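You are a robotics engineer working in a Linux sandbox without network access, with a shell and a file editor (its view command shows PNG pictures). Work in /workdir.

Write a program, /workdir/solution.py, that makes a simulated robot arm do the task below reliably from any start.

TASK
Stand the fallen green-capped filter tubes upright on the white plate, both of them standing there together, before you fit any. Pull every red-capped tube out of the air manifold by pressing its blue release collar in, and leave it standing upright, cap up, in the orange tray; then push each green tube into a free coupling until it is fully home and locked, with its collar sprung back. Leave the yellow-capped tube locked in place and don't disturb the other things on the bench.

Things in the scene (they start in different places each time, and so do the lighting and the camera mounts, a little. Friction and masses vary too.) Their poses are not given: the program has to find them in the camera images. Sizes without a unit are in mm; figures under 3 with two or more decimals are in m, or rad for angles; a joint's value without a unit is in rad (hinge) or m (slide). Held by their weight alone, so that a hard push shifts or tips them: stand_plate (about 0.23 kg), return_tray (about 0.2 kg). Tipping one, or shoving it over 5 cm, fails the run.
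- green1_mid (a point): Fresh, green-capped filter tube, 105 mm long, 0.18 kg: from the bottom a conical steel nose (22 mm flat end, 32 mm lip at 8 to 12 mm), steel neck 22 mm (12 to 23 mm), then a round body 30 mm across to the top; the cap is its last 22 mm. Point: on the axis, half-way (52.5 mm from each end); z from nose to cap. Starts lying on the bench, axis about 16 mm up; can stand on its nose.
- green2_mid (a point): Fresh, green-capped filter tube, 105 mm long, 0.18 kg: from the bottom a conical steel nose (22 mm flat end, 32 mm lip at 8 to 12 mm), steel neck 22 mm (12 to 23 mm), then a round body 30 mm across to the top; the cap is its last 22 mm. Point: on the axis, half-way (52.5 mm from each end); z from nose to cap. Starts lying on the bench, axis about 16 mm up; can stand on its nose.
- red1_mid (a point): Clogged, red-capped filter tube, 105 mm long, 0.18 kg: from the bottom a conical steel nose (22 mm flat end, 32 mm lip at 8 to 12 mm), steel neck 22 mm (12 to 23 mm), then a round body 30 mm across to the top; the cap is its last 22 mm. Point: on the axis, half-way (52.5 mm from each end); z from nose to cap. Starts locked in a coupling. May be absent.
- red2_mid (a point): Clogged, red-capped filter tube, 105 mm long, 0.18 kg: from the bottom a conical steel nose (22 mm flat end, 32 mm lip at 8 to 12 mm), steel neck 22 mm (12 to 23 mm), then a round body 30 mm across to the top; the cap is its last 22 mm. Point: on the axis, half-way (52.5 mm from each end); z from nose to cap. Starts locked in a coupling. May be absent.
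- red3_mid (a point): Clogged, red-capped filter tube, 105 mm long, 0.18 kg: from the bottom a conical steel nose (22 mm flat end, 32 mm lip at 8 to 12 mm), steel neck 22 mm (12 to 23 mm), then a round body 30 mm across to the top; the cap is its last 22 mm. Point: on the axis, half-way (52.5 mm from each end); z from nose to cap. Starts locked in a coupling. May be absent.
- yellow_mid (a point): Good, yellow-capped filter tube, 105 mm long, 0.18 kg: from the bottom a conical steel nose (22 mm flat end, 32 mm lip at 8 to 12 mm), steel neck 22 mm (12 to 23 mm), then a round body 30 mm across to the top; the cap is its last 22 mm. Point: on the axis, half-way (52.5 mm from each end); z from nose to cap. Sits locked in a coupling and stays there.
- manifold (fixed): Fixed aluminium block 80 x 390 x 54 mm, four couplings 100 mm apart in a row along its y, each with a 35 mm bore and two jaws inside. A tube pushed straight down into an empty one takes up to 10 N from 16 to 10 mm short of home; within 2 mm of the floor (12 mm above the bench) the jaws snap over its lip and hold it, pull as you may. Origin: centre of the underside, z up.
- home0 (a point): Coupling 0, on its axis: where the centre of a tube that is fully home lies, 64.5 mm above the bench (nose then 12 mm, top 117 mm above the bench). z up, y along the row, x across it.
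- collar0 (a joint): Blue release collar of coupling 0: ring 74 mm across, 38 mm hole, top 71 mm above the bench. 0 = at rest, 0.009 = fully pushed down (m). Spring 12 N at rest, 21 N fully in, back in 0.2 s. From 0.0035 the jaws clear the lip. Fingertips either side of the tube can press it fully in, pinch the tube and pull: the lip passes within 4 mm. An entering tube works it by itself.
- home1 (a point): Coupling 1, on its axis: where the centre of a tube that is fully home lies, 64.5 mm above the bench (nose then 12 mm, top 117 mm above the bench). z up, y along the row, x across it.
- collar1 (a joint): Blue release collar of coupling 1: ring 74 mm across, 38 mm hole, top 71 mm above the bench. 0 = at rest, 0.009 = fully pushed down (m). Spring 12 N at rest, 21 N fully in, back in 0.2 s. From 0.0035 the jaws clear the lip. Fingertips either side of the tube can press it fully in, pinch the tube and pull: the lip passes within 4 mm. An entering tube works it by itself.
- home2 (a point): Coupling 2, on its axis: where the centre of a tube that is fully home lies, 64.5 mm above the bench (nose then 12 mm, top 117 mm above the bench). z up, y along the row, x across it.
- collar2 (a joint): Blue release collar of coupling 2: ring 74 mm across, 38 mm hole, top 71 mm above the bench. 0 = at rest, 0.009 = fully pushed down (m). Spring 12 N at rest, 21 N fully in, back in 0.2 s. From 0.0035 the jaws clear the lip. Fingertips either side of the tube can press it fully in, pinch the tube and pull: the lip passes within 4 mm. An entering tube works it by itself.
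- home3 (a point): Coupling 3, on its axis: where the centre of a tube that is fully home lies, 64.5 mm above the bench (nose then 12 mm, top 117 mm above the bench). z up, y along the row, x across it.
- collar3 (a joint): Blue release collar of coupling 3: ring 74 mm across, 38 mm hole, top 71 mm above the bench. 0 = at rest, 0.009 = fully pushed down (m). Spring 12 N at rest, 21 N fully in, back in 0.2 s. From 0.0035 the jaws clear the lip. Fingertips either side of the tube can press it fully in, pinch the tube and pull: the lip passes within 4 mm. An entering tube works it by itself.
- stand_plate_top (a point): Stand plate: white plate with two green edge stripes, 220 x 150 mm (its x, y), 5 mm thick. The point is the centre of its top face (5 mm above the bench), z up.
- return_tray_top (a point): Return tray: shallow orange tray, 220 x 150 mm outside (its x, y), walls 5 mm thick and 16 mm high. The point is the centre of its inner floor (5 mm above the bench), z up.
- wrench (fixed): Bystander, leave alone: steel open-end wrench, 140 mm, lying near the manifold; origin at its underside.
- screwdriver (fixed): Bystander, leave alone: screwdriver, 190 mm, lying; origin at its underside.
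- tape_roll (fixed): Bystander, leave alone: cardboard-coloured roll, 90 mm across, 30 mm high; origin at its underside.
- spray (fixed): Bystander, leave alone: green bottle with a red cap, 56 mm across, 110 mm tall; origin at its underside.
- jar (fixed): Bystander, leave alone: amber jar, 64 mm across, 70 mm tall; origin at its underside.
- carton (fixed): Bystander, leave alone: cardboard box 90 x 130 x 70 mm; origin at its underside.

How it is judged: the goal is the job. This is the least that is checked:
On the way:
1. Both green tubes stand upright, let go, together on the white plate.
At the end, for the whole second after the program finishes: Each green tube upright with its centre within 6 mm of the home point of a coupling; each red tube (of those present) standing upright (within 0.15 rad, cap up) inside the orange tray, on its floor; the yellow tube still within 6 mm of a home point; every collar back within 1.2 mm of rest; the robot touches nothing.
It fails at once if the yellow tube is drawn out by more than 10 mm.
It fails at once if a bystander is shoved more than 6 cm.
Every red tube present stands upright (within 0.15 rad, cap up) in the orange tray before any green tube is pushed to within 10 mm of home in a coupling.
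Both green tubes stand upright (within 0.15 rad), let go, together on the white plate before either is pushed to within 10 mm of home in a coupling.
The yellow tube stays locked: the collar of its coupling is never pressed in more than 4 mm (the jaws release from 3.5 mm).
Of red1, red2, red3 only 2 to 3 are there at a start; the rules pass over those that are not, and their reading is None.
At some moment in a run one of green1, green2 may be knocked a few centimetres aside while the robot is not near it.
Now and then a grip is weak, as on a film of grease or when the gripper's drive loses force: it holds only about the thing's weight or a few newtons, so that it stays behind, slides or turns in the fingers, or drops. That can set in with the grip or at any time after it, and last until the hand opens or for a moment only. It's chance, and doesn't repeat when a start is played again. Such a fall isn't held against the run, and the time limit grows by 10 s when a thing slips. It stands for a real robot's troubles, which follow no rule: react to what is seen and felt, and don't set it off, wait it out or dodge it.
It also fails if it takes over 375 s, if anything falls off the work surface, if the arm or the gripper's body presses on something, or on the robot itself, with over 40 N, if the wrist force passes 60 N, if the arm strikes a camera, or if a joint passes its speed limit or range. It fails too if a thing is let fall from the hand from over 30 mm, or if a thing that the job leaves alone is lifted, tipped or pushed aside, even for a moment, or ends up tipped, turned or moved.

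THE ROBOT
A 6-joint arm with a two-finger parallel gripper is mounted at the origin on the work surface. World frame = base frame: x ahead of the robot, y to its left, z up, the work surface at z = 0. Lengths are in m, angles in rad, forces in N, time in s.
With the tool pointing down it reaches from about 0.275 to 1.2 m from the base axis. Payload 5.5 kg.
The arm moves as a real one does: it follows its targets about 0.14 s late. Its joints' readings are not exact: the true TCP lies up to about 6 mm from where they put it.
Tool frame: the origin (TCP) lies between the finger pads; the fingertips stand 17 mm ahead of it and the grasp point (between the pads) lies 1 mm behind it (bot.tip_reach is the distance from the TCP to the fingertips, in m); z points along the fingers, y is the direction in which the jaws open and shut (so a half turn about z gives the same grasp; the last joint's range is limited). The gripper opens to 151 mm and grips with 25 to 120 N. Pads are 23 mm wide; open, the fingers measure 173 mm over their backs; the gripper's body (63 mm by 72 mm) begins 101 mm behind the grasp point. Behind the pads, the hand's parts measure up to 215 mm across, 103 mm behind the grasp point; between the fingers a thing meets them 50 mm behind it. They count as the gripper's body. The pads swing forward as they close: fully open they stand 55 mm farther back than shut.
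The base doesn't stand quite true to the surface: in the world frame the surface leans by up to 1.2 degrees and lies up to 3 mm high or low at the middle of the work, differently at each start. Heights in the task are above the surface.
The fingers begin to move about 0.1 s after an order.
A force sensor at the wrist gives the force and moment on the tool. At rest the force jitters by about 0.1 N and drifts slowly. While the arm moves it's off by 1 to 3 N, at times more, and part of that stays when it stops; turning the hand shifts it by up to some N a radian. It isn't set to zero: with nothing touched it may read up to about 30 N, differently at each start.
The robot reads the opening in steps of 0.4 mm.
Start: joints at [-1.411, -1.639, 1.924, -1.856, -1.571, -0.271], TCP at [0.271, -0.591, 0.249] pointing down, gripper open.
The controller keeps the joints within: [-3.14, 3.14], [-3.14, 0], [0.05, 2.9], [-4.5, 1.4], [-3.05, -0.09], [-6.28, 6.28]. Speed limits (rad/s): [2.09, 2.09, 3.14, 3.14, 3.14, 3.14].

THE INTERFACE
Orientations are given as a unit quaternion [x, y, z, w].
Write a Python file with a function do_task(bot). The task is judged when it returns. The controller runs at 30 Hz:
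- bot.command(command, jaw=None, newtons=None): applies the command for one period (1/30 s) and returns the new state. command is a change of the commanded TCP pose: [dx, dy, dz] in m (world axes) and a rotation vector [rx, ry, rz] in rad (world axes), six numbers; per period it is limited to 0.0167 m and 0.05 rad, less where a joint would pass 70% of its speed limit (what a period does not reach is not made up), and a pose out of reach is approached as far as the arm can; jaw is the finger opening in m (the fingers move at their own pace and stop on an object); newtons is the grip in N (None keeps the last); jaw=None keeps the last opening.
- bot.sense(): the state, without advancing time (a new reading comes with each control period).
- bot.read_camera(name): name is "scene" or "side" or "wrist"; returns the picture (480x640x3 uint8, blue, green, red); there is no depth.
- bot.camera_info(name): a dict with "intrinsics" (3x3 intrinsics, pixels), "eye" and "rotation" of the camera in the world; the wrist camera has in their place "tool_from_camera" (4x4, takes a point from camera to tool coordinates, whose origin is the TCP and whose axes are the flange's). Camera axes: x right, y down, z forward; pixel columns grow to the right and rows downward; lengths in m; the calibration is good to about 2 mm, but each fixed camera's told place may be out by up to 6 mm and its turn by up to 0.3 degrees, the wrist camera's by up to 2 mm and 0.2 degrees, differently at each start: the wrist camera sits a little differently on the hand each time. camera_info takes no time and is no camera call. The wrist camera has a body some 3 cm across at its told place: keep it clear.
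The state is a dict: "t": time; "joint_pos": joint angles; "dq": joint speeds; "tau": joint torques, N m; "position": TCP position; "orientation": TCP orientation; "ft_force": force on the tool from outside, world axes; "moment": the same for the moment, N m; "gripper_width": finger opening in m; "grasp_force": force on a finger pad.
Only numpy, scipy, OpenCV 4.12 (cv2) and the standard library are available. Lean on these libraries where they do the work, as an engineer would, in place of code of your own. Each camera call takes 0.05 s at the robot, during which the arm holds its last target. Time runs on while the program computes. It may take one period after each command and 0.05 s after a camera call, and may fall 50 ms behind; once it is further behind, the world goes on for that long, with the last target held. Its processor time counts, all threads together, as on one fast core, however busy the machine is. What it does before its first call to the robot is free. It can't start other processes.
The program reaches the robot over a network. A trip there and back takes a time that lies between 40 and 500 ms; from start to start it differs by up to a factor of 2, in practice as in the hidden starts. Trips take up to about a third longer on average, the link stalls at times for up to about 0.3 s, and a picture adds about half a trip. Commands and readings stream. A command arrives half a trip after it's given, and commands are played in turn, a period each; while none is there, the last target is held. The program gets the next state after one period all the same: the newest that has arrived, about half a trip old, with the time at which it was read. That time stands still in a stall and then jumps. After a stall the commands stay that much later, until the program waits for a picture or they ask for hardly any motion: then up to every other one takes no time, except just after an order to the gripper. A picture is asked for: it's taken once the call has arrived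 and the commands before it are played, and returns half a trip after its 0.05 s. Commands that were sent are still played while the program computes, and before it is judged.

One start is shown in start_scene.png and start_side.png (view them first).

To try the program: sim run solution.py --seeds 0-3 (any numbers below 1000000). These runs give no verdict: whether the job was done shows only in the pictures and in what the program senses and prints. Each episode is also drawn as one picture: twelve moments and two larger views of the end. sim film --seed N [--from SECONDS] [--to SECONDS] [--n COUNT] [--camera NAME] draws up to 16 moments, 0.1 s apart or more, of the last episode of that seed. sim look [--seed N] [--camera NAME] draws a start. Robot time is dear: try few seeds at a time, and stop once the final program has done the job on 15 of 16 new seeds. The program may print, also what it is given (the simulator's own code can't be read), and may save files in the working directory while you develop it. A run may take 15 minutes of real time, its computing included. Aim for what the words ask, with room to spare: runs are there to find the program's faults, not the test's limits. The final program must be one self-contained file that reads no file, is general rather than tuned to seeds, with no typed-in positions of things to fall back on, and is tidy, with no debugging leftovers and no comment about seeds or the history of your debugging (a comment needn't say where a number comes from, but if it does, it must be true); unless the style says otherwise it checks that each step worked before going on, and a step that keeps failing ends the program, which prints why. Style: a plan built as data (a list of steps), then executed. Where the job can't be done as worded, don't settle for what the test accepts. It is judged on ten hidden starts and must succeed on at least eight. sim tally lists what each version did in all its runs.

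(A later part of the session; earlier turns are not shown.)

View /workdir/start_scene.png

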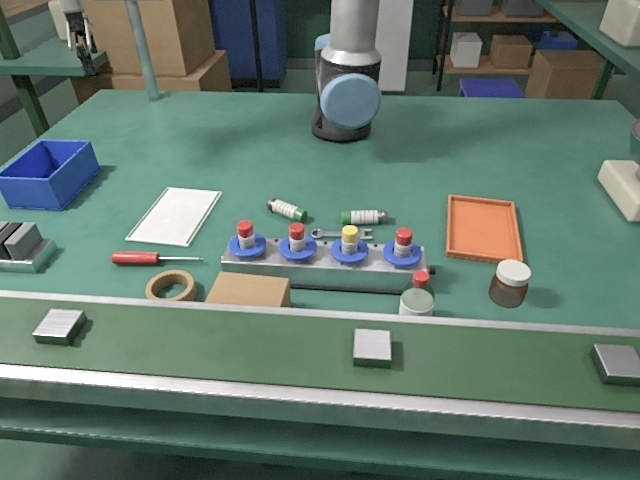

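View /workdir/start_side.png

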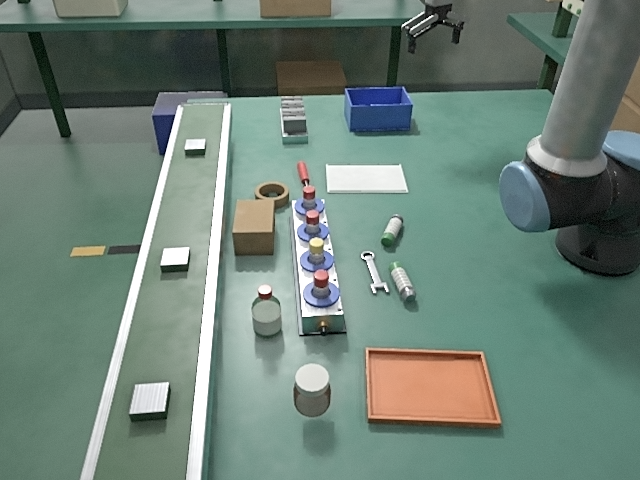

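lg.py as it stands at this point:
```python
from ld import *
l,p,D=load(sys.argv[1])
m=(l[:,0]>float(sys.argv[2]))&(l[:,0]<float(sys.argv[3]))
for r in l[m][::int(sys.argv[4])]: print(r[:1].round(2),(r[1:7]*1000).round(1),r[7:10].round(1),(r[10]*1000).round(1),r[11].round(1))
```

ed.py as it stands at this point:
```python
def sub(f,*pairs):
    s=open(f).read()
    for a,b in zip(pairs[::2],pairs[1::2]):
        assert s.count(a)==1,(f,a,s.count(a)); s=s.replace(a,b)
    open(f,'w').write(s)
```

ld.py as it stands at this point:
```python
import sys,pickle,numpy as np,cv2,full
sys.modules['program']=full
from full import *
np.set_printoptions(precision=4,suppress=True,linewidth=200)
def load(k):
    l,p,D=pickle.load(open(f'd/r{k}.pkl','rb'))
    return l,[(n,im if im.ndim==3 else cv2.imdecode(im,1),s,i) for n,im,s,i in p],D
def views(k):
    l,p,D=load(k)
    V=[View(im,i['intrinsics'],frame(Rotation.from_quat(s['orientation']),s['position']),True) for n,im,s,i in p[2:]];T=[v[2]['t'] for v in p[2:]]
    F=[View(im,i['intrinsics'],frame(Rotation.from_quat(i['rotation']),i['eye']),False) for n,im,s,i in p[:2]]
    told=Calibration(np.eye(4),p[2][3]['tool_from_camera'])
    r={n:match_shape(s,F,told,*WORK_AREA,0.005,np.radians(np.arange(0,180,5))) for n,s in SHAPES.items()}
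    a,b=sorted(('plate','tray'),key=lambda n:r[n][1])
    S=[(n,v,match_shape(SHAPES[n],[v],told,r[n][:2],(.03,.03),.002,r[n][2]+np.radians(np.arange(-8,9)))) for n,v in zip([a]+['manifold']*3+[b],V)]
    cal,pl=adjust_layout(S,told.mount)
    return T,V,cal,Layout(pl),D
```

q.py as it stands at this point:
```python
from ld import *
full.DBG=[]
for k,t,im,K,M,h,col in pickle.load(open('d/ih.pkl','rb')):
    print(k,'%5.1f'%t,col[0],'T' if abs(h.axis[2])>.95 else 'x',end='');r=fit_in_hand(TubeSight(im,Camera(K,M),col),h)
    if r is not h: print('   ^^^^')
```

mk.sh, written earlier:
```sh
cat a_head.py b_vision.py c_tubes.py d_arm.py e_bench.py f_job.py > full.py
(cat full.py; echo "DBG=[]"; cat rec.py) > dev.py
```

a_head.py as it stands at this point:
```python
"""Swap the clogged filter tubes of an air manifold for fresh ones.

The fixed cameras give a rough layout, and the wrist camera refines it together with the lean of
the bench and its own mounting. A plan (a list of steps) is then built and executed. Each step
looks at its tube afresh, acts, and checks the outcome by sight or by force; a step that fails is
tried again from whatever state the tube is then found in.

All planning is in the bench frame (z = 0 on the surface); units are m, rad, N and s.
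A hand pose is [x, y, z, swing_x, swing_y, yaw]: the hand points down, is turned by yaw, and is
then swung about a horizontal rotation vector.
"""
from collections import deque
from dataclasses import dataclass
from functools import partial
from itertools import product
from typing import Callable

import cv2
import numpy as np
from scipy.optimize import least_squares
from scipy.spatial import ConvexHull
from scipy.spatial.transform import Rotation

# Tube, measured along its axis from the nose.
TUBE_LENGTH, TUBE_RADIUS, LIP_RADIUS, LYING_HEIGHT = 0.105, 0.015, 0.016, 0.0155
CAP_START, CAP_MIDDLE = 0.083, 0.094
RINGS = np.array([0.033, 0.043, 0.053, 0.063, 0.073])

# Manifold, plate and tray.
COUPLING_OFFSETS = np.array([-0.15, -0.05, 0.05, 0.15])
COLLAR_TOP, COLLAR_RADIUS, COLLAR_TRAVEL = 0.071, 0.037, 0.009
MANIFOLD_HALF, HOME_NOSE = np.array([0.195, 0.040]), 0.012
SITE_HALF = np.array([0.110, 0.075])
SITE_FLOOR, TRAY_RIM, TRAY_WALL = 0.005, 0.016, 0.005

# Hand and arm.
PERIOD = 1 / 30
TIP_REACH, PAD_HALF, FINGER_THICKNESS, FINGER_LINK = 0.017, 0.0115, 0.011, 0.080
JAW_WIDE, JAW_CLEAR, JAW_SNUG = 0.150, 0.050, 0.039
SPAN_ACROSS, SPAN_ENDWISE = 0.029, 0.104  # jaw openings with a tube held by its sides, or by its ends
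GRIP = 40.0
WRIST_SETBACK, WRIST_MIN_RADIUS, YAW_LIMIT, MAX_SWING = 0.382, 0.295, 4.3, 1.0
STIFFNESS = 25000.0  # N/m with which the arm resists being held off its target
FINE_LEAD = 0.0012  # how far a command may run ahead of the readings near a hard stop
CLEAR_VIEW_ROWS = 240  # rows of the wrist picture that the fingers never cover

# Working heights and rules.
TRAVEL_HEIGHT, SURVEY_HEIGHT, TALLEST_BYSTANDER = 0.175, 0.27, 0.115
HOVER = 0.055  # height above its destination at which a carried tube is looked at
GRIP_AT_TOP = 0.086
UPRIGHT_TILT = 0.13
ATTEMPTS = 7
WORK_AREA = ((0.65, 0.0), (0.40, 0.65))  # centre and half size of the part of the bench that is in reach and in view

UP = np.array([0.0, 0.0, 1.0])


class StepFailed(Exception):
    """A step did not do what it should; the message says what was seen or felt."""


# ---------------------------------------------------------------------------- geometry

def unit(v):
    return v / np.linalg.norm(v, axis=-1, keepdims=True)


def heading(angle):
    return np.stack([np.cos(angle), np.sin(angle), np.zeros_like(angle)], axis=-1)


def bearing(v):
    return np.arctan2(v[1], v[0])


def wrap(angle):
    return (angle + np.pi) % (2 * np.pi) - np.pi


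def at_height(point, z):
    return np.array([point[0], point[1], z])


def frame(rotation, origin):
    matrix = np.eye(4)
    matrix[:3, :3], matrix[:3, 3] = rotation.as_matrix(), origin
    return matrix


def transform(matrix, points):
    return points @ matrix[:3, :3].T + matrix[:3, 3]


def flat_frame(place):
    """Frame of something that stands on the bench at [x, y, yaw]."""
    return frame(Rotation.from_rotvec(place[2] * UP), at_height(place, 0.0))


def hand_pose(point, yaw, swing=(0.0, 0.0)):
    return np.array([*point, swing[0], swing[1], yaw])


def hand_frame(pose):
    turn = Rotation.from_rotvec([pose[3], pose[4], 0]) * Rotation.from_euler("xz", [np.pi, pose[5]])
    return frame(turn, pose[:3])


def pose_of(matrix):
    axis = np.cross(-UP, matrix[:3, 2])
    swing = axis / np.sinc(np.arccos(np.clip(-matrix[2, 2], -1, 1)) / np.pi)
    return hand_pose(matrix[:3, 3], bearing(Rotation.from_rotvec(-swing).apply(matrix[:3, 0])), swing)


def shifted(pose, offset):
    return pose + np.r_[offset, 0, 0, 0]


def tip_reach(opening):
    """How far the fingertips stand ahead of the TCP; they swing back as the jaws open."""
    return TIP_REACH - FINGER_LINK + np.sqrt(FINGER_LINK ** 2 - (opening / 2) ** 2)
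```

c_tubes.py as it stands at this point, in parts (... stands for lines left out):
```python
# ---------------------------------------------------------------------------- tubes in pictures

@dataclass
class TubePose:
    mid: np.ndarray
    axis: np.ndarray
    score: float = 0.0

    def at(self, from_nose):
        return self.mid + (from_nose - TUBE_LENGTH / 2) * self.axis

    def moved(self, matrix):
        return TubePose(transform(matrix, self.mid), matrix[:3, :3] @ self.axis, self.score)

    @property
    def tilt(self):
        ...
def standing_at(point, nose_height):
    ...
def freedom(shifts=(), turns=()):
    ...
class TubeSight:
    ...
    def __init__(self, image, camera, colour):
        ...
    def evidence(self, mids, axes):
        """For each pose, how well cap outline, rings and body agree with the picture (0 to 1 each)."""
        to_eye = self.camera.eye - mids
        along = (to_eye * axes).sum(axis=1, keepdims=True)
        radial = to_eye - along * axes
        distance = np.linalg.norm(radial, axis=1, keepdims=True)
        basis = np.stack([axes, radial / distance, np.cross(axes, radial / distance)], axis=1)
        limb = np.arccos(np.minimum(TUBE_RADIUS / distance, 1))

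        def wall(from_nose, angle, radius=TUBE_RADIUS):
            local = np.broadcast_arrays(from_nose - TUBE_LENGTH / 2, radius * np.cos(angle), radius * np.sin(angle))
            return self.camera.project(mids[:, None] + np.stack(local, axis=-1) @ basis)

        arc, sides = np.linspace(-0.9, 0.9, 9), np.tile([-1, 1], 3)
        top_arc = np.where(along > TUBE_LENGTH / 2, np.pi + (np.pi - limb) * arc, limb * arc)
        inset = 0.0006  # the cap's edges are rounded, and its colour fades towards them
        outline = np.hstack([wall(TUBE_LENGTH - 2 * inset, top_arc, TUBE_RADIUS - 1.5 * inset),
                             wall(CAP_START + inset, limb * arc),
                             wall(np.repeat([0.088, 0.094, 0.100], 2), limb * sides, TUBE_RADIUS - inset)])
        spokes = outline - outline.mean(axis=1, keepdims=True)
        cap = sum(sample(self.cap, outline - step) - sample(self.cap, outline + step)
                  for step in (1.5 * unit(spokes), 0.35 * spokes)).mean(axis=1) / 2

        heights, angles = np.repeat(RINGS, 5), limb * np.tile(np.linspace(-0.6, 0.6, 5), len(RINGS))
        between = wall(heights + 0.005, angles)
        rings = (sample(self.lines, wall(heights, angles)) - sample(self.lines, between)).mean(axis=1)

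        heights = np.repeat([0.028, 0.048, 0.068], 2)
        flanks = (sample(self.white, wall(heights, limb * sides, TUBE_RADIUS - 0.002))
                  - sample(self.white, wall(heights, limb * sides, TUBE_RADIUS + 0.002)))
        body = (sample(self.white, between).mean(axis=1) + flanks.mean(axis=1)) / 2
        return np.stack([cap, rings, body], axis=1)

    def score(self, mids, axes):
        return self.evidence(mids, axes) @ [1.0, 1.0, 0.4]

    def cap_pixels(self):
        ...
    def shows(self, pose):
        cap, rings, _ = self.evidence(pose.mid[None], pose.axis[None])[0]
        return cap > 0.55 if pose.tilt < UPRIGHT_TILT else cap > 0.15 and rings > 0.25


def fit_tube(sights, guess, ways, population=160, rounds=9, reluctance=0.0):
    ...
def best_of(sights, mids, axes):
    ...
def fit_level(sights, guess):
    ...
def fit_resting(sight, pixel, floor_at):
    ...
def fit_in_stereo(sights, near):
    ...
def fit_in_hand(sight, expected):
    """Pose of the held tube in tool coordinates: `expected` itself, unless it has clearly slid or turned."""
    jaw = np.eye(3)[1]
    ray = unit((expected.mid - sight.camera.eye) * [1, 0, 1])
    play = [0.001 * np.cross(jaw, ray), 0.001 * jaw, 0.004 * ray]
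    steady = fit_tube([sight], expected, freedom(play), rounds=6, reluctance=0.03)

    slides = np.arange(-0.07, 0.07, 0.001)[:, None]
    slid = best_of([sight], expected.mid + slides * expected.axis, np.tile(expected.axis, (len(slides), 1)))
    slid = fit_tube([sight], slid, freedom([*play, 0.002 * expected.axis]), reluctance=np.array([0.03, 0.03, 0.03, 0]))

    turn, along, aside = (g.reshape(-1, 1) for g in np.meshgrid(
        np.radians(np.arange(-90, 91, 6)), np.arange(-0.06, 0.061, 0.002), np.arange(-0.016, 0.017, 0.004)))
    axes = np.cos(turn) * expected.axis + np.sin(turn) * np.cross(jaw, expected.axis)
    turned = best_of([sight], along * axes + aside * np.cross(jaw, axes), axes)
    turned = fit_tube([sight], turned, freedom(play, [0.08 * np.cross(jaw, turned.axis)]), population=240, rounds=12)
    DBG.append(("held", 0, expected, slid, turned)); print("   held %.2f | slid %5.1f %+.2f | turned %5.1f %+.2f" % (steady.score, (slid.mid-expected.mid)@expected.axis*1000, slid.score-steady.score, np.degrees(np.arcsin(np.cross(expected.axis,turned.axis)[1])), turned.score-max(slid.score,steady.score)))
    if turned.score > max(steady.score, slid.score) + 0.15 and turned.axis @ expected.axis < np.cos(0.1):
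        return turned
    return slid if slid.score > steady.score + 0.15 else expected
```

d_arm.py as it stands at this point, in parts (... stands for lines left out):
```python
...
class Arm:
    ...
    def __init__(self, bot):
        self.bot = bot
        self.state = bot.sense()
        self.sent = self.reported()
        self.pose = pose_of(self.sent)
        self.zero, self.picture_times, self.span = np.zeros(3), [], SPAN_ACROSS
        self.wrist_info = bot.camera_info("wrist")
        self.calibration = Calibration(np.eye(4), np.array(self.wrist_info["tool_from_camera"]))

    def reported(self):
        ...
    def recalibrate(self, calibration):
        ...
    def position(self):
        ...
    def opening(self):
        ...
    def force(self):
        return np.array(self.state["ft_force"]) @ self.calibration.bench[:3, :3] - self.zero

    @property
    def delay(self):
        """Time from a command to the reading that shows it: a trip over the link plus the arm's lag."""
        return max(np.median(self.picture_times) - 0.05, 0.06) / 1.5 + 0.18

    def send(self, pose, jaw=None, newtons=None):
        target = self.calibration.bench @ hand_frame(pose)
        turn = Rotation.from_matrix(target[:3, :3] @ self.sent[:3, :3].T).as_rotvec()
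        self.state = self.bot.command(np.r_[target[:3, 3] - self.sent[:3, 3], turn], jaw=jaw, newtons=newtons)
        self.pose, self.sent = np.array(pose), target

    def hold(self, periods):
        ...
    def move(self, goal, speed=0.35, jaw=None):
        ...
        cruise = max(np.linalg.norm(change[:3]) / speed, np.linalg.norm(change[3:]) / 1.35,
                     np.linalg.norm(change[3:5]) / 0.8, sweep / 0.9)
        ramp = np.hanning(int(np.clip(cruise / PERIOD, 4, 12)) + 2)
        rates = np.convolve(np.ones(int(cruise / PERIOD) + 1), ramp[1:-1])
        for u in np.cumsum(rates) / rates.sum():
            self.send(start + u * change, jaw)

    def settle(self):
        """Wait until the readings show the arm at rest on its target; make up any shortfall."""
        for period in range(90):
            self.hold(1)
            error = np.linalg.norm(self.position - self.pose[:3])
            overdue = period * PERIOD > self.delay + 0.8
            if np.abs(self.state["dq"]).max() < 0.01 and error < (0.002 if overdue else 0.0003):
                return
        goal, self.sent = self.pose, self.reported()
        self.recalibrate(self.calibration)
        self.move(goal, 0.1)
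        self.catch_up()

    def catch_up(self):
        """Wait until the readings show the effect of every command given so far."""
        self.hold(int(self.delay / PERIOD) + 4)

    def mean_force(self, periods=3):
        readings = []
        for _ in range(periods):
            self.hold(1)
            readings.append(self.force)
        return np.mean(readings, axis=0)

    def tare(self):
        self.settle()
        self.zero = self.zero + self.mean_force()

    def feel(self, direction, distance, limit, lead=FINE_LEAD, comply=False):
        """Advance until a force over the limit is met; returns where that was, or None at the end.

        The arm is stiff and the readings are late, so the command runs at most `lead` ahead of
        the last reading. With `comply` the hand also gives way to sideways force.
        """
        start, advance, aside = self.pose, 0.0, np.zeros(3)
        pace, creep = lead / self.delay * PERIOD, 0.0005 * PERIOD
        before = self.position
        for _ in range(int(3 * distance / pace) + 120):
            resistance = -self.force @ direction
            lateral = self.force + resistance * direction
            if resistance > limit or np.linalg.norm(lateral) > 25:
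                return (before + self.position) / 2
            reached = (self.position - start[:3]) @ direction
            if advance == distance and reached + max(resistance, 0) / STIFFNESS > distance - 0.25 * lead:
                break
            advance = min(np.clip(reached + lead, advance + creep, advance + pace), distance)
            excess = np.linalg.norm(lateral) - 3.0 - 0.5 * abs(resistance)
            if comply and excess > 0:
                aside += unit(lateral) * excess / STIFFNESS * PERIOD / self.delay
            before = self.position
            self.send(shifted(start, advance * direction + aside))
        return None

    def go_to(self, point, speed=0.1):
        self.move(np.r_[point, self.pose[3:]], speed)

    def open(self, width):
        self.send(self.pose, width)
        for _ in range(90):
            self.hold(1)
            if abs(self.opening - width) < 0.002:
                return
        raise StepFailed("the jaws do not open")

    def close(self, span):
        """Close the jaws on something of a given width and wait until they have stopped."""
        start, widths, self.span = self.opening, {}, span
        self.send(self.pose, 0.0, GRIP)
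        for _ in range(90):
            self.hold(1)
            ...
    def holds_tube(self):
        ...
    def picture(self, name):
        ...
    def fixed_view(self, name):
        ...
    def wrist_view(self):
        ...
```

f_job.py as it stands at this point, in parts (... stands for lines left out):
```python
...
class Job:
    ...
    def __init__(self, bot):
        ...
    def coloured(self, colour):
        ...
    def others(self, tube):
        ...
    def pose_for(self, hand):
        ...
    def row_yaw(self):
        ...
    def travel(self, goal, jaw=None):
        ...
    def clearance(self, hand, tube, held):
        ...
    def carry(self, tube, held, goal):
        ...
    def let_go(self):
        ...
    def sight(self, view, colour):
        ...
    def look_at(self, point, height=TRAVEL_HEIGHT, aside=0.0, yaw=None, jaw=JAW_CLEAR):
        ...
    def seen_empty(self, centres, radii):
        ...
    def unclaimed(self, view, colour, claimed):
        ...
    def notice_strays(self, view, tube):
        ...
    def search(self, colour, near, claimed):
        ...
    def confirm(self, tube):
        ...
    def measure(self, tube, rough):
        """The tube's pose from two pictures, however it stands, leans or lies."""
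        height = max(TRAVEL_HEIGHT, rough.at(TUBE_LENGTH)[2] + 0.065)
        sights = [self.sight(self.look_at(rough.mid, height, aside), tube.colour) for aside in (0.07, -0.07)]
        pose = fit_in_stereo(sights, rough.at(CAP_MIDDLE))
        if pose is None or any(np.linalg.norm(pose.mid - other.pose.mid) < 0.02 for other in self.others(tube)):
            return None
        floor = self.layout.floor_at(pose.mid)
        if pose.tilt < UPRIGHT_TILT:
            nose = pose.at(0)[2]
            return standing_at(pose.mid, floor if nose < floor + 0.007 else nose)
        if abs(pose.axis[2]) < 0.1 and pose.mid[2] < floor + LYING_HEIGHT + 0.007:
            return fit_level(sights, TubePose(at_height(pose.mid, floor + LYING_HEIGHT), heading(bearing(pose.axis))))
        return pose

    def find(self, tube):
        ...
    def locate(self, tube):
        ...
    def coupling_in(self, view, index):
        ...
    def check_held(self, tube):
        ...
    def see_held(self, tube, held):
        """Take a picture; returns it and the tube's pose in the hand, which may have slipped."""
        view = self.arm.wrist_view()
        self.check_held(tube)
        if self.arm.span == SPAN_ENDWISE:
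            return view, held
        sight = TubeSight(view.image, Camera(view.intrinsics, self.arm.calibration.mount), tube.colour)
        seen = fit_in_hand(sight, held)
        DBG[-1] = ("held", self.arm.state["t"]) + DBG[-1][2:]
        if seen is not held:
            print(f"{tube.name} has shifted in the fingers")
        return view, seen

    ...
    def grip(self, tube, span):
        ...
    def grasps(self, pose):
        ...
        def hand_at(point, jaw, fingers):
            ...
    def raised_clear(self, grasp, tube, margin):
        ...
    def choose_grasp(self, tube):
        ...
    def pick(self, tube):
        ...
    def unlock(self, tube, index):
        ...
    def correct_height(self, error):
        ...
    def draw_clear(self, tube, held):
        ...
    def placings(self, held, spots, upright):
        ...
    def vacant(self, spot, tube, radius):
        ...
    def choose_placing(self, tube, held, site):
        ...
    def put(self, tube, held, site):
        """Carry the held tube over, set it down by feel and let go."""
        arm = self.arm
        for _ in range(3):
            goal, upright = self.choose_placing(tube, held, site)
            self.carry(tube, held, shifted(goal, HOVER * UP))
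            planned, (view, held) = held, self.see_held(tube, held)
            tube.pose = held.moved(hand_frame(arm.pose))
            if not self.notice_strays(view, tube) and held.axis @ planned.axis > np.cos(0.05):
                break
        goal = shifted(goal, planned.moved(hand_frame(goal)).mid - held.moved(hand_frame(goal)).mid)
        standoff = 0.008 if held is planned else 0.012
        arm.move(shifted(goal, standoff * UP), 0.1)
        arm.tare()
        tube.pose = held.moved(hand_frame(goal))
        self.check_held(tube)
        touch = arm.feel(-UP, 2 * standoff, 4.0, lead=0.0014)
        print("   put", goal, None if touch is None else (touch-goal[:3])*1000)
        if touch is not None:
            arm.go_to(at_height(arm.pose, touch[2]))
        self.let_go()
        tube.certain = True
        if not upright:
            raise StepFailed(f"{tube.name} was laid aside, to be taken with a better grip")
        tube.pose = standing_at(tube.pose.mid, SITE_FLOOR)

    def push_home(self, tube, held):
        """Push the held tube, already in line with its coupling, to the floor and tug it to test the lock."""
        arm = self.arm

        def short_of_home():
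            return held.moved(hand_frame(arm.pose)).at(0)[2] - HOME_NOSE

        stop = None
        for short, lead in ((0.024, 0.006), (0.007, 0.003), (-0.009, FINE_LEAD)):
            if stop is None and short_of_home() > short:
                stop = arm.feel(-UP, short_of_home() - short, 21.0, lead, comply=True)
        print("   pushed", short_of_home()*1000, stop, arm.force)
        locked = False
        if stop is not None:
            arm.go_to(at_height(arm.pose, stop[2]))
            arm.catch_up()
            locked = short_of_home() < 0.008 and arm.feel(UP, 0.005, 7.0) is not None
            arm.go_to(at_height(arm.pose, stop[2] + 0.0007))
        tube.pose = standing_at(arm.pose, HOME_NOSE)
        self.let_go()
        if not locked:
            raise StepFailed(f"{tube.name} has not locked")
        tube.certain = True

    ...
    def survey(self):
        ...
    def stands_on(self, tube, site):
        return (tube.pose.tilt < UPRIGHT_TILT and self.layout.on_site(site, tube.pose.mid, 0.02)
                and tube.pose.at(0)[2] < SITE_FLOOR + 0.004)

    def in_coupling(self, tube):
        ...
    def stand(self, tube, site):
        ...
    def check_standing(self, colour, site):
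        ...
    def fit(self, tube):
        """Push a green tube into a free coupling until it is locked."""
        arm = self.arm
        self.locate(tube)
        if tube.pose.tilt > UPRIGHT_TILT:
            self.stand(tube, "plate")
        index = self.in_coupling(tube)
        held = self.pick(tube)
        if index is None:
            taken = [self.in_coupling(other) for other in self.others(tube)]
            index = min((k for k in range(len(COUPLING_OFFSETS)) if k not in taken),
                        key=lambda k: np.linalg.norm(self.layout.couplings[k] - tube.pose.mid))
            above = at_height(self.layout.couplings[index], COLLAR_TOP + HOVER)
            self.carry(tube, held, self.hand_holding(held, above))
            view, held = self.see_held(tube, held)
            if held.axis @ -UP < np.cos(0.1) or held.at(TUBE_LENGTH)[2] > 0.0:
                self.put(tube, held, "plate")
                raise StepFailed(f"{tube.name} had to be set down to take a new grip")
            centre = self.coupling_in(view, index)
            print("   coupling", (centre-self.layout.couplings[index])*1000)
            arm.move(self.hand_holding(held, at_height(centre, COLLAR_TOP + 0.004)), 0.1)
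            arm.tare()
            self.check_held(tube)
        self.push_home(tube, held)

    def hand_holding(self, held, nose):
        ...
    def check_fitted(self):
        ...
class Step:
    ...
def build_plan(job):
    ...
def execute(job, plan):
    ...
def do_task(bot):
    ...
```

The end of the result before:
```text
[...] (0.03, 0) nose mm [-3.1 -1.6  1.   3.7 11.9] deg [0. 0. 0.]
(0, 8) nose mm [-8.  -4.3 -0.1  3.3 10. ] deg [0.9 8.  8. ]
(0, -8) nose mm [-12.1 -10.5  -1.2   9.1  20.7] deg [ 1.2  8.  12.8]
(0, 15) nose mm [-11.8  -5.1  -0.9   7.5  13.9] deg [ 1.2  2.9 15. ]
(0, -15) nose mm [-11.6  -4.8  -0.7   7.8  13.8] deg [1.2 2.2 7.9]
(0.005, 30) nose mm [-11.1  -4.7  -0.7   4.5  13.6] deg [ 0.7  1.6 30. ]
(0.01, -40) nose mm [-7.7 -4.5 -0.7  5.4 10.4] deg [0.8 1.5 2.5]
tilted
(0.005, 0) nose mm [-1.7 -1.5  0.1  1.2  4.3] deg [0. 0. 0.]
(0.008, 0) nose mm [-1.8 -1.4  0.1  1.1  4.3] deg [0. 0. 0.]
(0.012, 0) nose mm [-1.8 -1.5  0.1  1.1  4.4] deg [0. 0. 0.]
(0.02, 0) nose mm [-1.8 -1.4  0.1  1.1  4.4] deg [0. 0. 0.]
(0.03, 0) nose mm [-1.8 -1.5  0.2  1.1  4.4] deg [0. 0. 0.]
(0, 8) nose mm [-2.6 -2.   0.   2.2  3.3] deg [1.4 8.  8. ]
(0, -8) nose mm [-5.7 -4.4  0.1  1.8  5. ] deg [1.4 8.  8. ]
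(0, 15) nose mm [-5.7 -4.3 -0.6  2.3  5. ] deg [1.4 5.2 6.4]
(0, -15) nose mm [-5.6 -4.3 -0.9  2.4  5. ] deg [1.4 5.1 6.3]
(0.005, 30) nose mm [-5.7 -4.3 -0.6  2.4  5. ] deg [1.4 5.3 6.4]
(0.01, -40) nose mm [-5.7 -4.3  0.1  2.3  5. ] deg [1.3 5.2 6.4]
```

```bash
cd /workdir; python3 lg.py 6215 103.5 108 5
```

```text
[103.52] [483.7 345.7  67.  483.3 345.7  77.6] [ 5.1  4.3 -5.9] 28.2 40.8
[103.68] [483.7 345.7  67.  485.  346.1  70.4] [-0.2  0.4 34.9] 28.2 45.4
[103.84] [483.7 345.7  67.  486.2 346.3  69.9] [-1.3 -1.2 41.9] 28.2 45.9
[104.02] [483.7 345.7  67.  486.3 346.3  69.8] [ 0.3 -0.5 39.2] 28.2 45.5
[104.18] [483.7 345.7  67.  486.3 346.3  69.8] [ 0.2 -0.5 39.2] 28.2 45.5
[104.35] [483.7 345.7  67.  486.3 346.3  69.8] [ 0.1 -0.4 39.3] 28.2 45.5
[104.51] [483.7 345.7  67.  486.3 346.3  69.8] [ 0.1 -0.7 39.3] 28.2 45.5
[104.68] [483.7 345.7  67.  486.3 346.3  69.8] [-0.  -0.7 39.4] 28.2 45.5
[104.85] [483.7 345.7  67.  486.3 346.3  69.8] [ 0.1 -0.4 39.2] 28.2 45.5
[105.02] [483.7 345.7  67.  486.3 346.3  69.8] [ 0.2 -0.5 39.1] 28.2 45.5
[105.18] [483.7 345.7  67.  486.3 346.3  69.8] [ 0.1 -0.7 39.2] 28.2 45.5
[105.35] [483.7 345.7  67.  486.3 346.3  69.8] [ 0.3 -0.5 39.2] 28.2 45.5
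[105.52] [483.7 345.7  67.  486.3 346.3  69.8] [ 0.1 -0.6 39.3] 28.2 45.5
[105.68] [483.7 345.7  67.  486.3 346.3  69.8] [ 0.2 -0.5 39.2] 28.2 45.5
[105.83] [483.7 345.7  67.  486.3 346.3  69.8] [ 0.1 -0.6 39.2] 28.2 45.5
[106.01] [483.7 345.7  67.  486.3 346.3  69.8] [ 0.1 -0.5 39.3] 28.2 45.5
[106.18] [483.7 345.7  67.  486.3 346.3  69.8] [-0.  -0.6 39.2] 28.2 45.5
[106.33] [483.7 345.7  67.  486.3 346.3  69.8] [ 0.2 -0.5 39.2] 28.2 45.5
[106.52] [483.5 345.7  66.8 486.3 346.3  69.8] [ 0.2 -0.5 39.2] 28.2 45.5
[106.68] [481.1 345.1  64.2 486.3 346.3  69.8] [ 0.1 -0.7 39.1] 28.2 45.5
```

```bash
cd /workdir; python3 - <<'E'
from ed import sub
def between(f,a,b,new):
    s=open(f).read(); i=s.index(a); j=s.index(b,i) if b else len(s); open(f,'w').write(s[:i]+new+s[j:])
sub('a_head.py',"GRIP = 40.0","GRIP = 30.0  # light enough for a tube to slide before the wrist is overloaded",
"""STIFFNESS = 25000.0  # N/m with which the arm resists being held off its target
FINE_LEAD = 0.0012  # how far a command may run ahead of the readings near a hard stop
""","""BUMP = 32.0  # the most that running into a hard stop by feel should give
""","import dataclass","import dataclass, replace")
sub('c_tubes.py',"    score: float = 0.0\n","    score: float = 0.0\n    doubt: float = 0.0  # how much farther along its axis a held tube may be\n",
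"`expected` itself, unless","as expected, unless",
"""        return turned
    return slid if slid.score > steady.score + 0.15 else expected
""","""        return replace(turned, doubt=0.01)
    if slid.score > steady.score + 0.15:
        return replace(slid, doubt=0.004)
    return replace(expected, doubt=max(expected.doubt, min(abs((slid.mid - expected.mid) @ expected.axis), 0.02)))
""")
between('d_arm.py',"    def settle","    def catch_up",'''    def settle(self):
        """Wait until the readings show the arm at rest; make up any shortfall that is not due to contact."""
        for period in range(90):
            self.hold(1)
            error = np.linalg.norm(self.position - self.pose[:3])
            overdue = period * PERIOD > self.delay + 0.6
            if np.abs(self.state["dq"]).max() < 0.01 and (error < 0.0003 or overdue):
                break
        if error > 0.002 and np.linalg.norm(self.force) < 12.0:
            goal, self.sent = self.pose, self.reported()
            self.recalibrate(self.calibration)
            self.move(goal, 0.1)
            self.catch_up()

''')
between('d_arm.py',"    def mean_force","    def go_to",'''    def tare(self):
        """Zero the force reading with the arm at rest, first lifting off anything it has run into."""
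        self.settle()
        for _ in range(3):
            if self.force[2] > 12.0 and self.position[2] > self.pose[2] + 0.0003:
                self.go_to(self.position + 0.003 * UP)
                self.settle()
        readings = []
        for _ in range(3):
            self.hold(1)
            readings.append(self.force)
        self.zero = self.zero + np.mean(readings, axis=0)

    def feel(self, direction, distance, limit, lead=None, comply=False):
        """Advance until a force over the limit is met; returns where that was, or None at the end.

        The arm is stiff and the readings are late, so the command runs at most `lead` ahead of
        the last reading; by default, little enough for a hard stop. With `comply` the hand also
        gives way to sideways force.
        """
        start, advance, aside, compliance = self.pose, 0.0, np.zeros(3), self.compliance
        lead = lead or BUMP * compliance
        pace, creep = lead / self.delay * PERIOD, 12.0 * compliance * PERIOD
        before = self.position
        for _ in range(int(3 * max(distance, 0) / pace) + 120):
            resistance = -self.force @ direction
            lateral = self.force + resistance * direction
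            if resistance > limit or np.linalg.norm(lateral) > 25:
                return (before + self.position) / 2
            reached = (self.position - start[:3]) @ direction
            if advance == distance and reached + max(resistance, 0) * compliance > distance - 0.25 * lead:
                break
            advance = min(np.clip(reached + lead, advance + creep, advance + pace), distance)
            excess = np.linalg.norm(lateral) - 3.0 - 0.5 * abs(resistance)
            if comply and excess > 0:
                aside += unit(lateral) * excess * compliance * PERIOD / self.delay
            before = self.position
            self.send(shifted(start, advance * direction + aside))
        return None

''')
sub('d_arm.py',"    def send(self",'''    @property
    def compliance(self):
        """How far the hand gives per newton from below: more at a long reach, and when it leans."""
        return 5.7e-5 * np.hypot(*self.pose[:2]) + 5e-5 * np.sin(np.hypot(*self.pose[3:5])) ** 2

    def send(self''',"""        self.calibration = Calibration(np.eye(4), np.array(self.wrist_info["tool_from_camera"]))
""","""        self.calibration = Calibration(np.eye(4), np.array(self.wrist_info["tool_from_camera"]))
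        self.zero = self.force
""")
F='f_job.py'
sub(F,"        if seen is not held:","        if not np.array_equal(seen.mid, held.mid):",
"standoff = 0.008 if held is planned else 0.012","standoff = 0.006 + held.doubt","2 * standoff, 4.0, lead=0.0014)","2 * standoff + 0.003, 4.0)",
"((0.024, 0.006), (0.007, 0.003), (-0.009, FINE_LEAD))","((0.022 + held.doubt, 0.006), (0.005 + held.doubt, 0.003), (-0.009, None))",
"COLLAR_TOP + 0.004))","COLLAR_TOP + 0.004 + held.doubt))",
"""            return standing_at(pose.mid, floor if nose < floor + 0.007 else nose)
""","""            on_manifold = (np.abs(self.layout.local("manifold", pose.mid)[:2]) < MANIFOLD_HALF).all()
            return standing_at(pose.mid, nose if on_manifold and nose > HOME_NOSE + 0.005 else floor)
""","""        return (tube.pose.tilt < UPRIGHT_TILT and self.layout.on_site(site, tube.pose.mid, 0.02)
                and tube.pose.at(0)[2] < SITE_FLOOR + 0.004)""","""        return tube.pose.tilt < UPRIGHT_TILT and self.layout.on_site(site, tube.pose.mid, 0.017)""")
E
sh mk.sh 7; cat > q.py <<'E'
from ld import *
for k in '4420 8308 6215 0402 0265 4508'.split():
  T,V,cal,L,D=views(k);out=[]
  for t,v in zip(T,V):
    if any(abs(t-d[1])<.1 for d in D) or v.carrier[2,2]>-.99 or v.carrier[2,3]>.2: continue
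    for col in('green','red','yellow'):
      s=TubeSight(v.image,v.camera(cal),col)
      for px in s.cap_pixels():
        if not(170<px[1]<215 and 200<px[0]<400): continue
        q=fit_resting(s,px,L.floor_at)
        if q is None:
            f=s.camera.point_at_height(px,.099);q=fit_level([s],standing_at(f,L.floor_at(f)));out.append('%s!%.0f:%.2f'%(col[0],t,s.evidence(q.mid[None],q.axis[None])[0][0]))
        elif q.tilt<.1: out.append('%s%.2f'%(col[0],s.evidence(q.mid[None],q.axis[None])[0][0]))
        else: out.append('%sL%.0f'%(col[0],t))
  print(k,' '.join(out))
E
python3 q.py
```

```text
4420 g0.71 g0.71 gL49 g0.71 g0.71 gL55 g0.71 gL101 g0.78 g0.71 g0.72 g0.75 r!151:0.36 g0.72 g0.75 r!155:0.34 g0.73 g0.75 r!158:0.42 g0.72 g0.76 r!164:0.34 g0.71 g0.75 r!167:0.41 g0.71 g0.75 r!171:0.33 g0.71 g0.75 r!179:0.41 g0.72 g0.76 r!183:0.40 g0.71 g0.75 r!186:0.41 g0.71 g0.75 r!193:0.40 g0.72 g0.75 r!196:0.41 g0.72 g0.75 r!200:0.39 g0.77 g0.72 r0.71 r0.80 r0.71 r0.80 r0.60 r0.80 r0.80 r0.83 g0.71 g0.72 g0.71 g0.71 g0.71 g0.70 g0.72 g0.72 g0.72 g0.71 g0.72 g0.70 g0.72 g0.71 g0.71
8308 g0.76 gL91 g0.75 g0.75 g0.74 r!116:0.40 g0.77 g0.75 g0.74 r0.72 r0.81 r0.73 r0.81 r0.82 g0.77 g0.78 g0.75 g0.58 g0.58 y0.77 r0.82
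6215 g0.79 g0.77 g0.78 r0.72 r0.78 r0.74
0402 g0.83 gL82 gL84 g0.79 g0.81 r0.74 r0.79 r0.74 r0.78 r0.75 y!161:0.15 r0.79 r0.78 r0.80 g0.79 g0.83 g0.81 g0.82 g0.61 g0.59 y0.78 r0.79 r0.79
0265 g0.79 gL41 gL65 gL79 gL80 g0.78 g0.76 r0.74 y!103:0.18 r0.85 r0.75 r0.84 r0.75 r0.80 r0.86 r0.86 g0.83 g0.80 g0.81 g0.60 y!209:0.16 g0.60 y0.85 r0.85 r0.81
4508 g0.76 g0.77 gL87 g0.76 r0.75 r0.79 r0.74 r0.78 g0.78 g0.82 g0.78 g0.59 g0.59 y0.78 r0.79 r0.79
```

```bash
cd /workdir; python3 - <<'E'
from ed import sub
sub('c_tubes.py',"for step in (1.5 * unit(spokes), 0.35 * spokes)).mean(axis=1) / 2","for step in (1.5 * unit(spokes), 0.35 * spokes)) / 2",
"return np.stack([cap, rings, body], axis=1)","return np.stack([cap.mean(axis=1), rings, body, cap[:, :len(arc)].mean(axis=1)], axis=1)",
"@ [1.0, 1.0, 0.4]","@ [1.0, 1.0, 0.4, 0.0]","how well cap outline, rings and body agree with the picture (0 to 1 each)","how well the cap's outline, the rings, the body and the cap's top rim fit (0 to 1)",
"""        cap, rings, _ = self.evidence(pose.mid[None], pose.axis[None])[0]
        return cap > 0.55 if pose.tilt < UPRIGHT_TILT else cap > 0.15 and rings > 0.25
""","""        cap, rings, _, rim = self.evidence(pose.mid[None], pose.axis[None])[0]
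        if pose.tilt < UPRIGHT_TILT:
            return cap > 0.52 or (cap > 0.35 and rim > 0.7)
        return cap > 0.15 and rings > 0.25
""")
E
sh mk.sh 7; sed -i "s/s.evidence(q.mid\[None\],q.axis\[None\])\[0\]\[0\]/*s.evidence(q.mid[None],q.axis[None])[0][[0,3]]/g; s#:%.2f'#:%.2f/%.2f'#; s#'%s%.2f'#'%s%.2f/%.2f'#; s/4420 8308 6215 0402 0265 4508/4420 8308/" q.py; python3 q.py;  time sim run dev.py --seeds 14,15,17,18 > o3.txt; grep -v "hover\|coupling \[" o3.txt | cut -c1-170
```

```text
4420 g0.71/0.87 g0.71/0.89 gL49 g0.71/0.90 g0.71/0.90 gL55 g0.71/0.91 gL101 g0.78/0.60 g0.71/0.90 g0.72/0.85 g0.75/0.90 r!151:0.36/0.35 g0.72/0.84 g0.75/0.90 r!155:0.34/0.25 g0.73/0.86 g0.75/0.91 r!158:0.42/0.22 g0.72/0.82 g0.76/0.91 r!164:0.34/0.25 g0.71/0.83 g0.75/0.91 r!167:0.41/0.48 g0.71/0.82 g0.75/0.91 r!171:0.33/0.24 g0.71/0.82 g0.75/0.90 r!179:0.41/0.22 g0.72/0.83 g0.76/0.91 r!183:0.40/0.48 g0.71/0.82 g0.75/0.90 r!186:0.41/0.48 g0.71/0.82 g0.75/0.90 r!193:0.40/0.49 g0.72/0.83 g0.75/0.90 r!196:0.41/0.49 g0.72/0.83 g0.75/0.90 r!200:0.39/0.12 g0.77/0.91 g0.72/0.91 r0.71/0.50 r0.80/0.72 r0.71/0.51 r0.80/0.68 r0.60/0.66 r0.80/0.65 r0.80/0.71 r0.83/0.72 g0.71/0.89 g0.72/0.89 g0.71/0.89 g0.71/0.89 g0.71/0.90 g0.70/0.89 g0.72/0.90 g0.72/0.89 g0.72/0.90 g0.71/0.89 g0.72/0.89 g0.70/0.88 g0.72/0.91 g0.71/0.91 g0.71/0.90
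8308 g0.76/0.91 gL91 g0.75/0.90 g0.75/0.91 g0.74/0.91 r!116:0.40/0.21 g0.77/0.90 g0.75/0.92 g0.74/0.91 r0.72/0.84 r0.81/0.90 r0.73/0.87 r0.81/0.90 r0.82/0.85 g0.77/0.89 g0.78/0.90 g0.75/0.89 g0.58/0.55 g0.58/0.55 y0.77/0.90 r0.82/0.90
seed 14: ran (217.5 s, 4.82 s of it while the program computed)
  peaks (forces smoothed over 0.04 s; joint_speed as a share of its limit): {'wrist_N': 30.47, 'joint_speed': 0.49}
  printed:
    KEY 6215
       cal [ 0.0128 -0.0087  0.9999 -0.0046] [ 0.6593 -1.264   0.225 ] {'manifold': array([ 0.6732, -0.011 ,  1.6485]), 'plate': array([ 0.4955, -0.3781,  0.1395]), 'tray
     15.1 s  done: survey the bench
       touched True [ 0.1182  0.1642 -6.5899]
       held 1.32 | slid   0.3 +0.00 | turned  -1.0 +0.02
       put [ 0.5452 -0.3717  0.062   0.2033 -0.7586 -2.8798] [-0.0922  0.1338 -0.7589]
     37.7 s  done: stand green tube 1 on the plate
       touched True [ 0.0695 -0.1999 -7.7908]
       held 1.19 | slid  -0.5 +0.00 | turned   7.6 +0.00
       put [ 0.4401 -0.3822  0.0622 -0.7586 -0.2033  1.8326] [-0.0568  0.0206  1.1709]
     61.7 s  done: stand green tube 2 on the plate
     63.2 s  done: check the plate
       collar 0.10056633737598464 None [-9.949   2.1832 18.8855]
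       held 0.96 | slid   1.2 +0.01 | turned   1.8 -0.00
       held 0.91 | slid   0.9 +0.01 | turned   1.0 +0.01
       put [ 0.5492  0.3511  0.0717 -0.     -0.      3.1416] [-0.0364 -0.0078  1.0232]
     85.1 s  done: move red tube 1 to the tray
       collar 0.2187200842337228 None [-10.3711   0.853   18.5943]
       held 0.86 | slid  10.9 +0.01 | turned   2.4 +0.06
       held 0.73 | slid  11.1 +0.06 | turned   1.7 +0.04
       put [ 0.4845  0.3452  0.0716 -0.     -0.      3.1416] [-0.1054 -0.0295  0.9418]
    110.0 s  done: move red tube 2 to the tray
    111.2 s  done: check the tray
       touched True [-0.0322 -0.0309 -6.4288]
       held 1.66 | slid   0.2 +0.00 | turned  -2.7 +0.02
       put [ 0.4636 -0.025   0.0175  0.      0.     -1.4931] [-0.1093  0.075  -0.3532]
    145.2 s  check the plate: green tube 2 was laid aside, to be taken with a better grip
       touched True [ 0.0641  0.1945 -6.9221]
       held 1.25 | slid   0.2 +0.00 | turned  -0.0 +0.00
       put [ 0.4366 -0.3869  0.0621  0.2033 -0.7586 -2.8798] [-0.0211  0.0736 -0.8913]
    165.7 s  check the plate: green tube 2 had to be stood up again
    167.2 s  done: check the plate
       held 0.83 | slid   8.4 +0.07 | turned   0.9 +0.05
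       pushed 3.4451236591211307 [ 0.6859 -0.161   0.103 ] [-4.57    4.447  21.0625]
    187.6 s  done: fit green tube 1
       held 0.94 | slid   1.0 +0.00 | turned   0.8 +0.01
       pushed -1.8259846009175649 [ 0.6779 -0.0612  0.0978] [-4.9903  2.2897 21.102 ]
    209.0 s  done: fit green tube 2
    213.4 s  done: check the manifold
    215.2 s  done: check the tray
    the job is done
seed 15: stopped at 395.01 s: out of time (395.01 s, 13.18 s of it while the program computed)
  peaks (forces smoothed over 0.04 s; joint_speed as a share of its limit): {'wrist_N': 35.06, 'joint_speed': 0.59}
  printed:
    KEY 4420
       cal [ 0.0068  0.0147  0.9999 -0.0024] [0.2152 0.8108 0.0735] {'manifold': array([0.6698, 0.0165, 1.4526]), 'plate': array([ 0.498 , -0.3555,  0.0263]), 'tray': arr
     16.1 s  done: survey the bench
       touched True [ 0.1404  0.1924 -7.4936]
       held 1.22 | slid  -0.3 +0.00 | turned  -1.9 +0.01
    green tube 2 has moved
       held 1.20 | slid  -0.3 +0.00 | turned  -1.7 +0.02
    green tube 2 has moved
       held 1.19 | slid  -0.3 +0.01 | turned   2.2 +0.02
       put [ 0.5489 -0.354   0.0622 -0.     -0.7854 -3.1416] [-0.0139  0.0826 -1.0405]
     42.5 s  done: stand green tube 1 on the plate
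       touched True [  0.0132  -0.0141 -13.8027]
       put [ 0.4614  0.0413 -0.0018  0.      0.     -0.1182] [-0.0346  0.0227  0.4364]
     66.2 s  stand green tube 2 on the plate: green tube 2 was laid aside, to be taken with a better grip
       touched True [ 0.0116 -0.2168 -9.0774]
       held 1.18 | slid  -1.1 +0.01 | turned   0.8 +0.01
       put [ 0.443  -0.3545  0.0622 -0.7854  0.      1.5708] [-0.06   -0.008   1.2928]
     88.2 s  done: stand green tube 2 on the plate
     88.2 s  done: check the plate
       collar -0.7825186381561905 None [-9.6499  3.3522 18.8648]
       held 1.01 | slid   1.5 +0.00 | turned   0.5 +0.02
       held 0.92 | slid   1.0 +0.00 | turned   0.6 +0.02
       put [0.5523 0.3722 0.0717 0.     0.     3.1416] [-0.0674 -0.024   0.8202]
    113.3 s  done: move red tube 1 to the tray
       collar 0.008312879752211955 None [-10.0943   2.1264  18.57  ]
       held 1.00 | slid  11.0 -0.03 | turned   0.4 -0.02
       held 0.86 | slid   3.2 +0.01 | turned   2.3 -0.02
       put [0.4874 0.3683 0.0716 0.     0.     3.1416] [-0.1024 -0.0298  0.7876]
    141.3 s  done: move red tube 2 to the tray
       collar 0.15978455549839343 None [-10.4116   0.4915  18.7708]
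       held 1.04 | slid  -2.2 +0.03 | turned   1.0 +0.01
       held 0.87 | slid  -1.4 +0.02 | turned   0.5 +0.01
       put [0.4225 0.3643 0.0716 0.     0.     3.1416] [-0.0547 -0.0185  2.9463]
    164.5 s  done: move red tube 3 to the tray
    167.3 s  done: check the tray
    172.2 s  done: check the plate
       held 0.89 | slid  -1.5 +0.01 | turned   0.2 +0.00
       pushed 0.8512305432258511 [ 0.6535 -0.1332  0.1005] [-4.5854  3.7624 21.0365]
    193.7 s  done: fit green tube 1
       held 1.09 | slid   1.4 +0.01 | turned   0.7 +0.00
       pushed -1.8549257758138336 [ 0.6649 -0.0336  0.0978] [-5.2007  2.0773 21.0336]
    217.9 s  done: fit green tube 2
    271.8 s  check the manifold: green tube 1 is nowhere to be seen
    329.7 s  check the manifold: green tube 1 is nowhere to be seen
    380.3 s  check the manifold: green tube 1 is nowhere to be seen
seed 17: ran (246.41 s, 6.73 s of it while the program computed)
  peaks (forces smoothed over 0.04 s; joint_speed as a share of its limit): {'wrist_N': 40.86, 'joint_speed': 0.55}
  printed:
    KEY 5275
       cal [0.0048 0.0121 0.9999 0.0029] [-0.7667 -0.6387 -0.2617] {'manifold': array([ 0.6732, -0.0231,  1.5288]), 'plate': array([0.4847, 0.3554, 3.0913]), 'tray': arra
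     14.6 s  done: survey the bench
       touched True [ 0.0612  0.1576 -8.6164]
       held 1.25 | slid  -0.2 +0.00 | turned  -0.6 +0.00
       put [ 0.4305  0.3553  0.062   0.7586  0.2033 -1.309 ] [-0.1333 -0.0338  0.3298]
     37.2 s  done: stand green tube 1 on the plate
       touched True [ 0.0921 -0.2317 -9.7182]
       held 1.17 | slid  -0.8 +0.01 | turned  -2.4 +0.06
       put [ 0.5401  0.3509  0.0621  0.7586  0.2033 -1.309 ] [-0.0893 -0.0154  1.3881]
     58.9 s  done: stand green tube 2 on the plate
     60.3 s  done: check the plate
       collar -1.033100753916119 None [-10.1274   3.2656  18.4903]
       held 1.34 | slid   0.4 +0.00 | turned   0.5 +0.01
       held 1.10 | slid   0.2 +0.00 | turned   0.6 +0.01
       put [ 0.425  -0.347   0.0716  0.      0.      0.    ] [-0.0534  0.1044 -1.1546]
     82.5 s  done: move red tube 1 to the tray
       collar 0.2600616759924762 None [-10.1425   1.4673  18.6238]
       held 0.90 | slid  -8.9 +0.16 | turned   1.5 +0.11
    red tube 2 has shifted in the fingers
       held 1.12 | slid   1.8 +0.00 | turned   1.5 +0.07
       held 0.85 | slid   2.2 +0.00 | turned   1.6 +0.09
       put [ 0.4884 -0.3514  0.0806  0.      0.      0.    ] [-0.0591  0.1085  1.9642]
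    105.6 s  done: move red tube 2 to the tray
       collar 0.3590469530254242 None [-10.4899   0.2147  18.2736]
       held 1.14 | slid   2.7 +0.00 | turned   1.8 +0.11
       held 1.01 | slid   2.8 +0.00 | turned   1.6 +0.10
       put [ 0.5547 -0.3562  0.0717  0.      0.      0.    ] [-0.0492  0.0813  0.4075]
    127.9 s  done: move red tube 3 to the tray
    130.2 s  done: check the tray
    green tube 2 has moved
       touched True [-0.0012  0.0147 -6.013 ]
       held 1.73 | slid  -0.1 +0.00 | turned  -4.6 +0.05
       put [ 0.4635 -0.0119  0.0179 -0.      0.     -1.6128] [-0.151   0.0593 -2.1512]
    156.5 s  check the plate: green tube 1 was laid aside, to be taken with a better grip
       touched True [ 0.0932  0.1874 -7.8989]
       held 1.28 | slid  -0.3 +0.01 | turned  -1.8 +0.03
       put [ 0.5396  0.3489  0.0621  0.7854 -0.     -1.5708] [-0.1215  0.0064  0.5648]
    175.8 s  check the plate: green tube 1 had to be stood up again
       touched True [-0.158   0.0588 -6.6779]
       held 1.01 | slid   1.4 +0.00 | turned   2.8 +0.12
       put [ 0.4298  0.3532  0.0509  0.7854 -0.     -1.5708] [-0.1459  0.0126 -0.781 ]
    194.7 s  check the plate: green tube 2 had to be stood up again
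    194.7 s  done: check the plate
       held 0.92 | slid   2.5 +0.04 | turned   0.1 +0.00
       pushed -2.157829523068939 [0.679  0.127  0.0973] [-9.3018  0.1938 23.6685]
    213.3 s  done: fit green tube 1
       held 0.96 | slid   1.6 +0.02 | turned   0.4 +0.01
       pushed -2.146700169670838 [0.6753 0.0266 0.0973] [-7.9534  1.0534 21.1029]
    235.0 s  done: fit green tube 2
    240.2 s  done: check the manifold
    244.1 s  done: check the tray
    the job is done
seed 18: ran (271.51 s, 4.83 s of it while the program computed)
  peaks (forces smoothed over 0.04 s; joint_speed as a share of its limit): {'wrist_N': 35.63, 'joint_speed': 0.56}
  printed:
    KEY 7309
       cal [ 0.0204  0.001   0.9998 -0.0066] [ 1.0035 -1.2487  0.3425] {'manifold': array([0.6623, 0.0105, 1.4605]), 'plate': array([0.4948, 0.3626, 3.0811]), 'tray': arr
     19.8 s  done: survey the bench
       touched True [ 0.0865 -0.2062 -8.4697]
       held 1.45 | slid   0.3 +0.00 | turned  -1.1 +0.02
       put [ 0.4369  0.3659  0.0622 -0.     -0.7854  3.1416] [-0.0412 -0.0623  2.2841]
     43.5 s  done: stand green tube 1 on the plate
       touched True [ 0.0009 -0.0282 -7.241 ]
     64.5 s  stand green tube 2 on the plate: green tube 2 is not in the hand
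       touched True [ 0.0008 -0.025  -7.2377]
       held 1.61 | slid   0.3 +0.00 | turned  -2.0 +0.02
       put [ 0.4539  0.0359  0.0167  0.     -0.     -1.6811] [-0.1452  0.0545  0.1436]
     93.4 s  stand green tube 2 on the plate: green tube 2 was laid aside, to be taken with a better grip
       touched True [ 0.1168  0.1903 -7.2799]
       held 1.30 | slid   0.3 +0.03 | turned  -2.4 +0.04
       put [ 0.5497  0.355   0.0622  0.7854 -0.     -1.5708] [-0.0788  0.0514 -0.5548]
    116.4 s  done: stand green tube 2 on the plate
    116.4 s  done: check the plate
       collar -0.7273713605086274 None [-9.9844  1.9888 18.8461]
       held 1.21 | slid  -1.6 +0.00 | turned   0.6 +0.02
       held 0.94 | slid  -0.6 +0.00 | turned   0.8 +0.01
       put [ 0.4113 -0.3478  0.0715  0.      0.      0.    ] [-0.0438  0.1034  0.0073]
    143.9 s  done: move red tube 1 to the tray
       collar 0.310273905681932 None [-10.3651   0.8198  18.6313]
       held 1.19 | slid  -1.4 +0.00 | turned   0.3 +0.01
       held 0.88 | slid   3.0 +0.03 | turned   0.4 +0.01
       put [ 0.4762 -0.3514  0.0715  0.      0.      0.    ] [-0.0716  0.1243 -0.2505]
    172.1 s  done: move red tube 2 to the tray
       collar 0.3659171538074185 None [-10.427   -0.2805  18.8799]
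       held 1.26 | slid  -1.0 +0.00 | turned   0.5 +0.02
       held 1.06 | slid   2.0 +0.02 | turned   0.4 +0.00
       put [ 0.541  -0.355   0.0716  0.      0.      0.    ] [-0.1029  0.124  -0.5475]
    199.9 s  done: move red tube 3 to the tray
    203.0 s  done: check the tray
    208.3 s  done: check the plate
       held 1.12 | slid  -1.1 +0.06 | turned   0.4 +0.05
       pushed -2.5441133514345244 [0.6789 0.1601 0.0971] [-5.9689  0.0549 21.1681]
    233.4 s  done: fit green tube 1
       held 1.05 | slid  -0.9 +0.05 | turned   0.5 +0.06
       pushed -2.7102147580272717 [0.6687 0.0601 0.0969] [-5.599   1.1845 21.0696]
    258.8 s  done: fit green tube 2
    264.2 s  done: check the manifold
    269.3 s  done: check the tray
    the job is done
seed 14 drawn, picture: /workdir/pics/film_20_14.png
seed 15 drawn, picture: /workdir/pics/film_20_15.png
seed 17 drawn, picture: /workdir/pics/film_20_17.png
seed 18 drawn, picture: /workdir/pics/film_20_18.png
4 run

real	6m10.484s
user	0m0.025s
sys	0m0.016s
```

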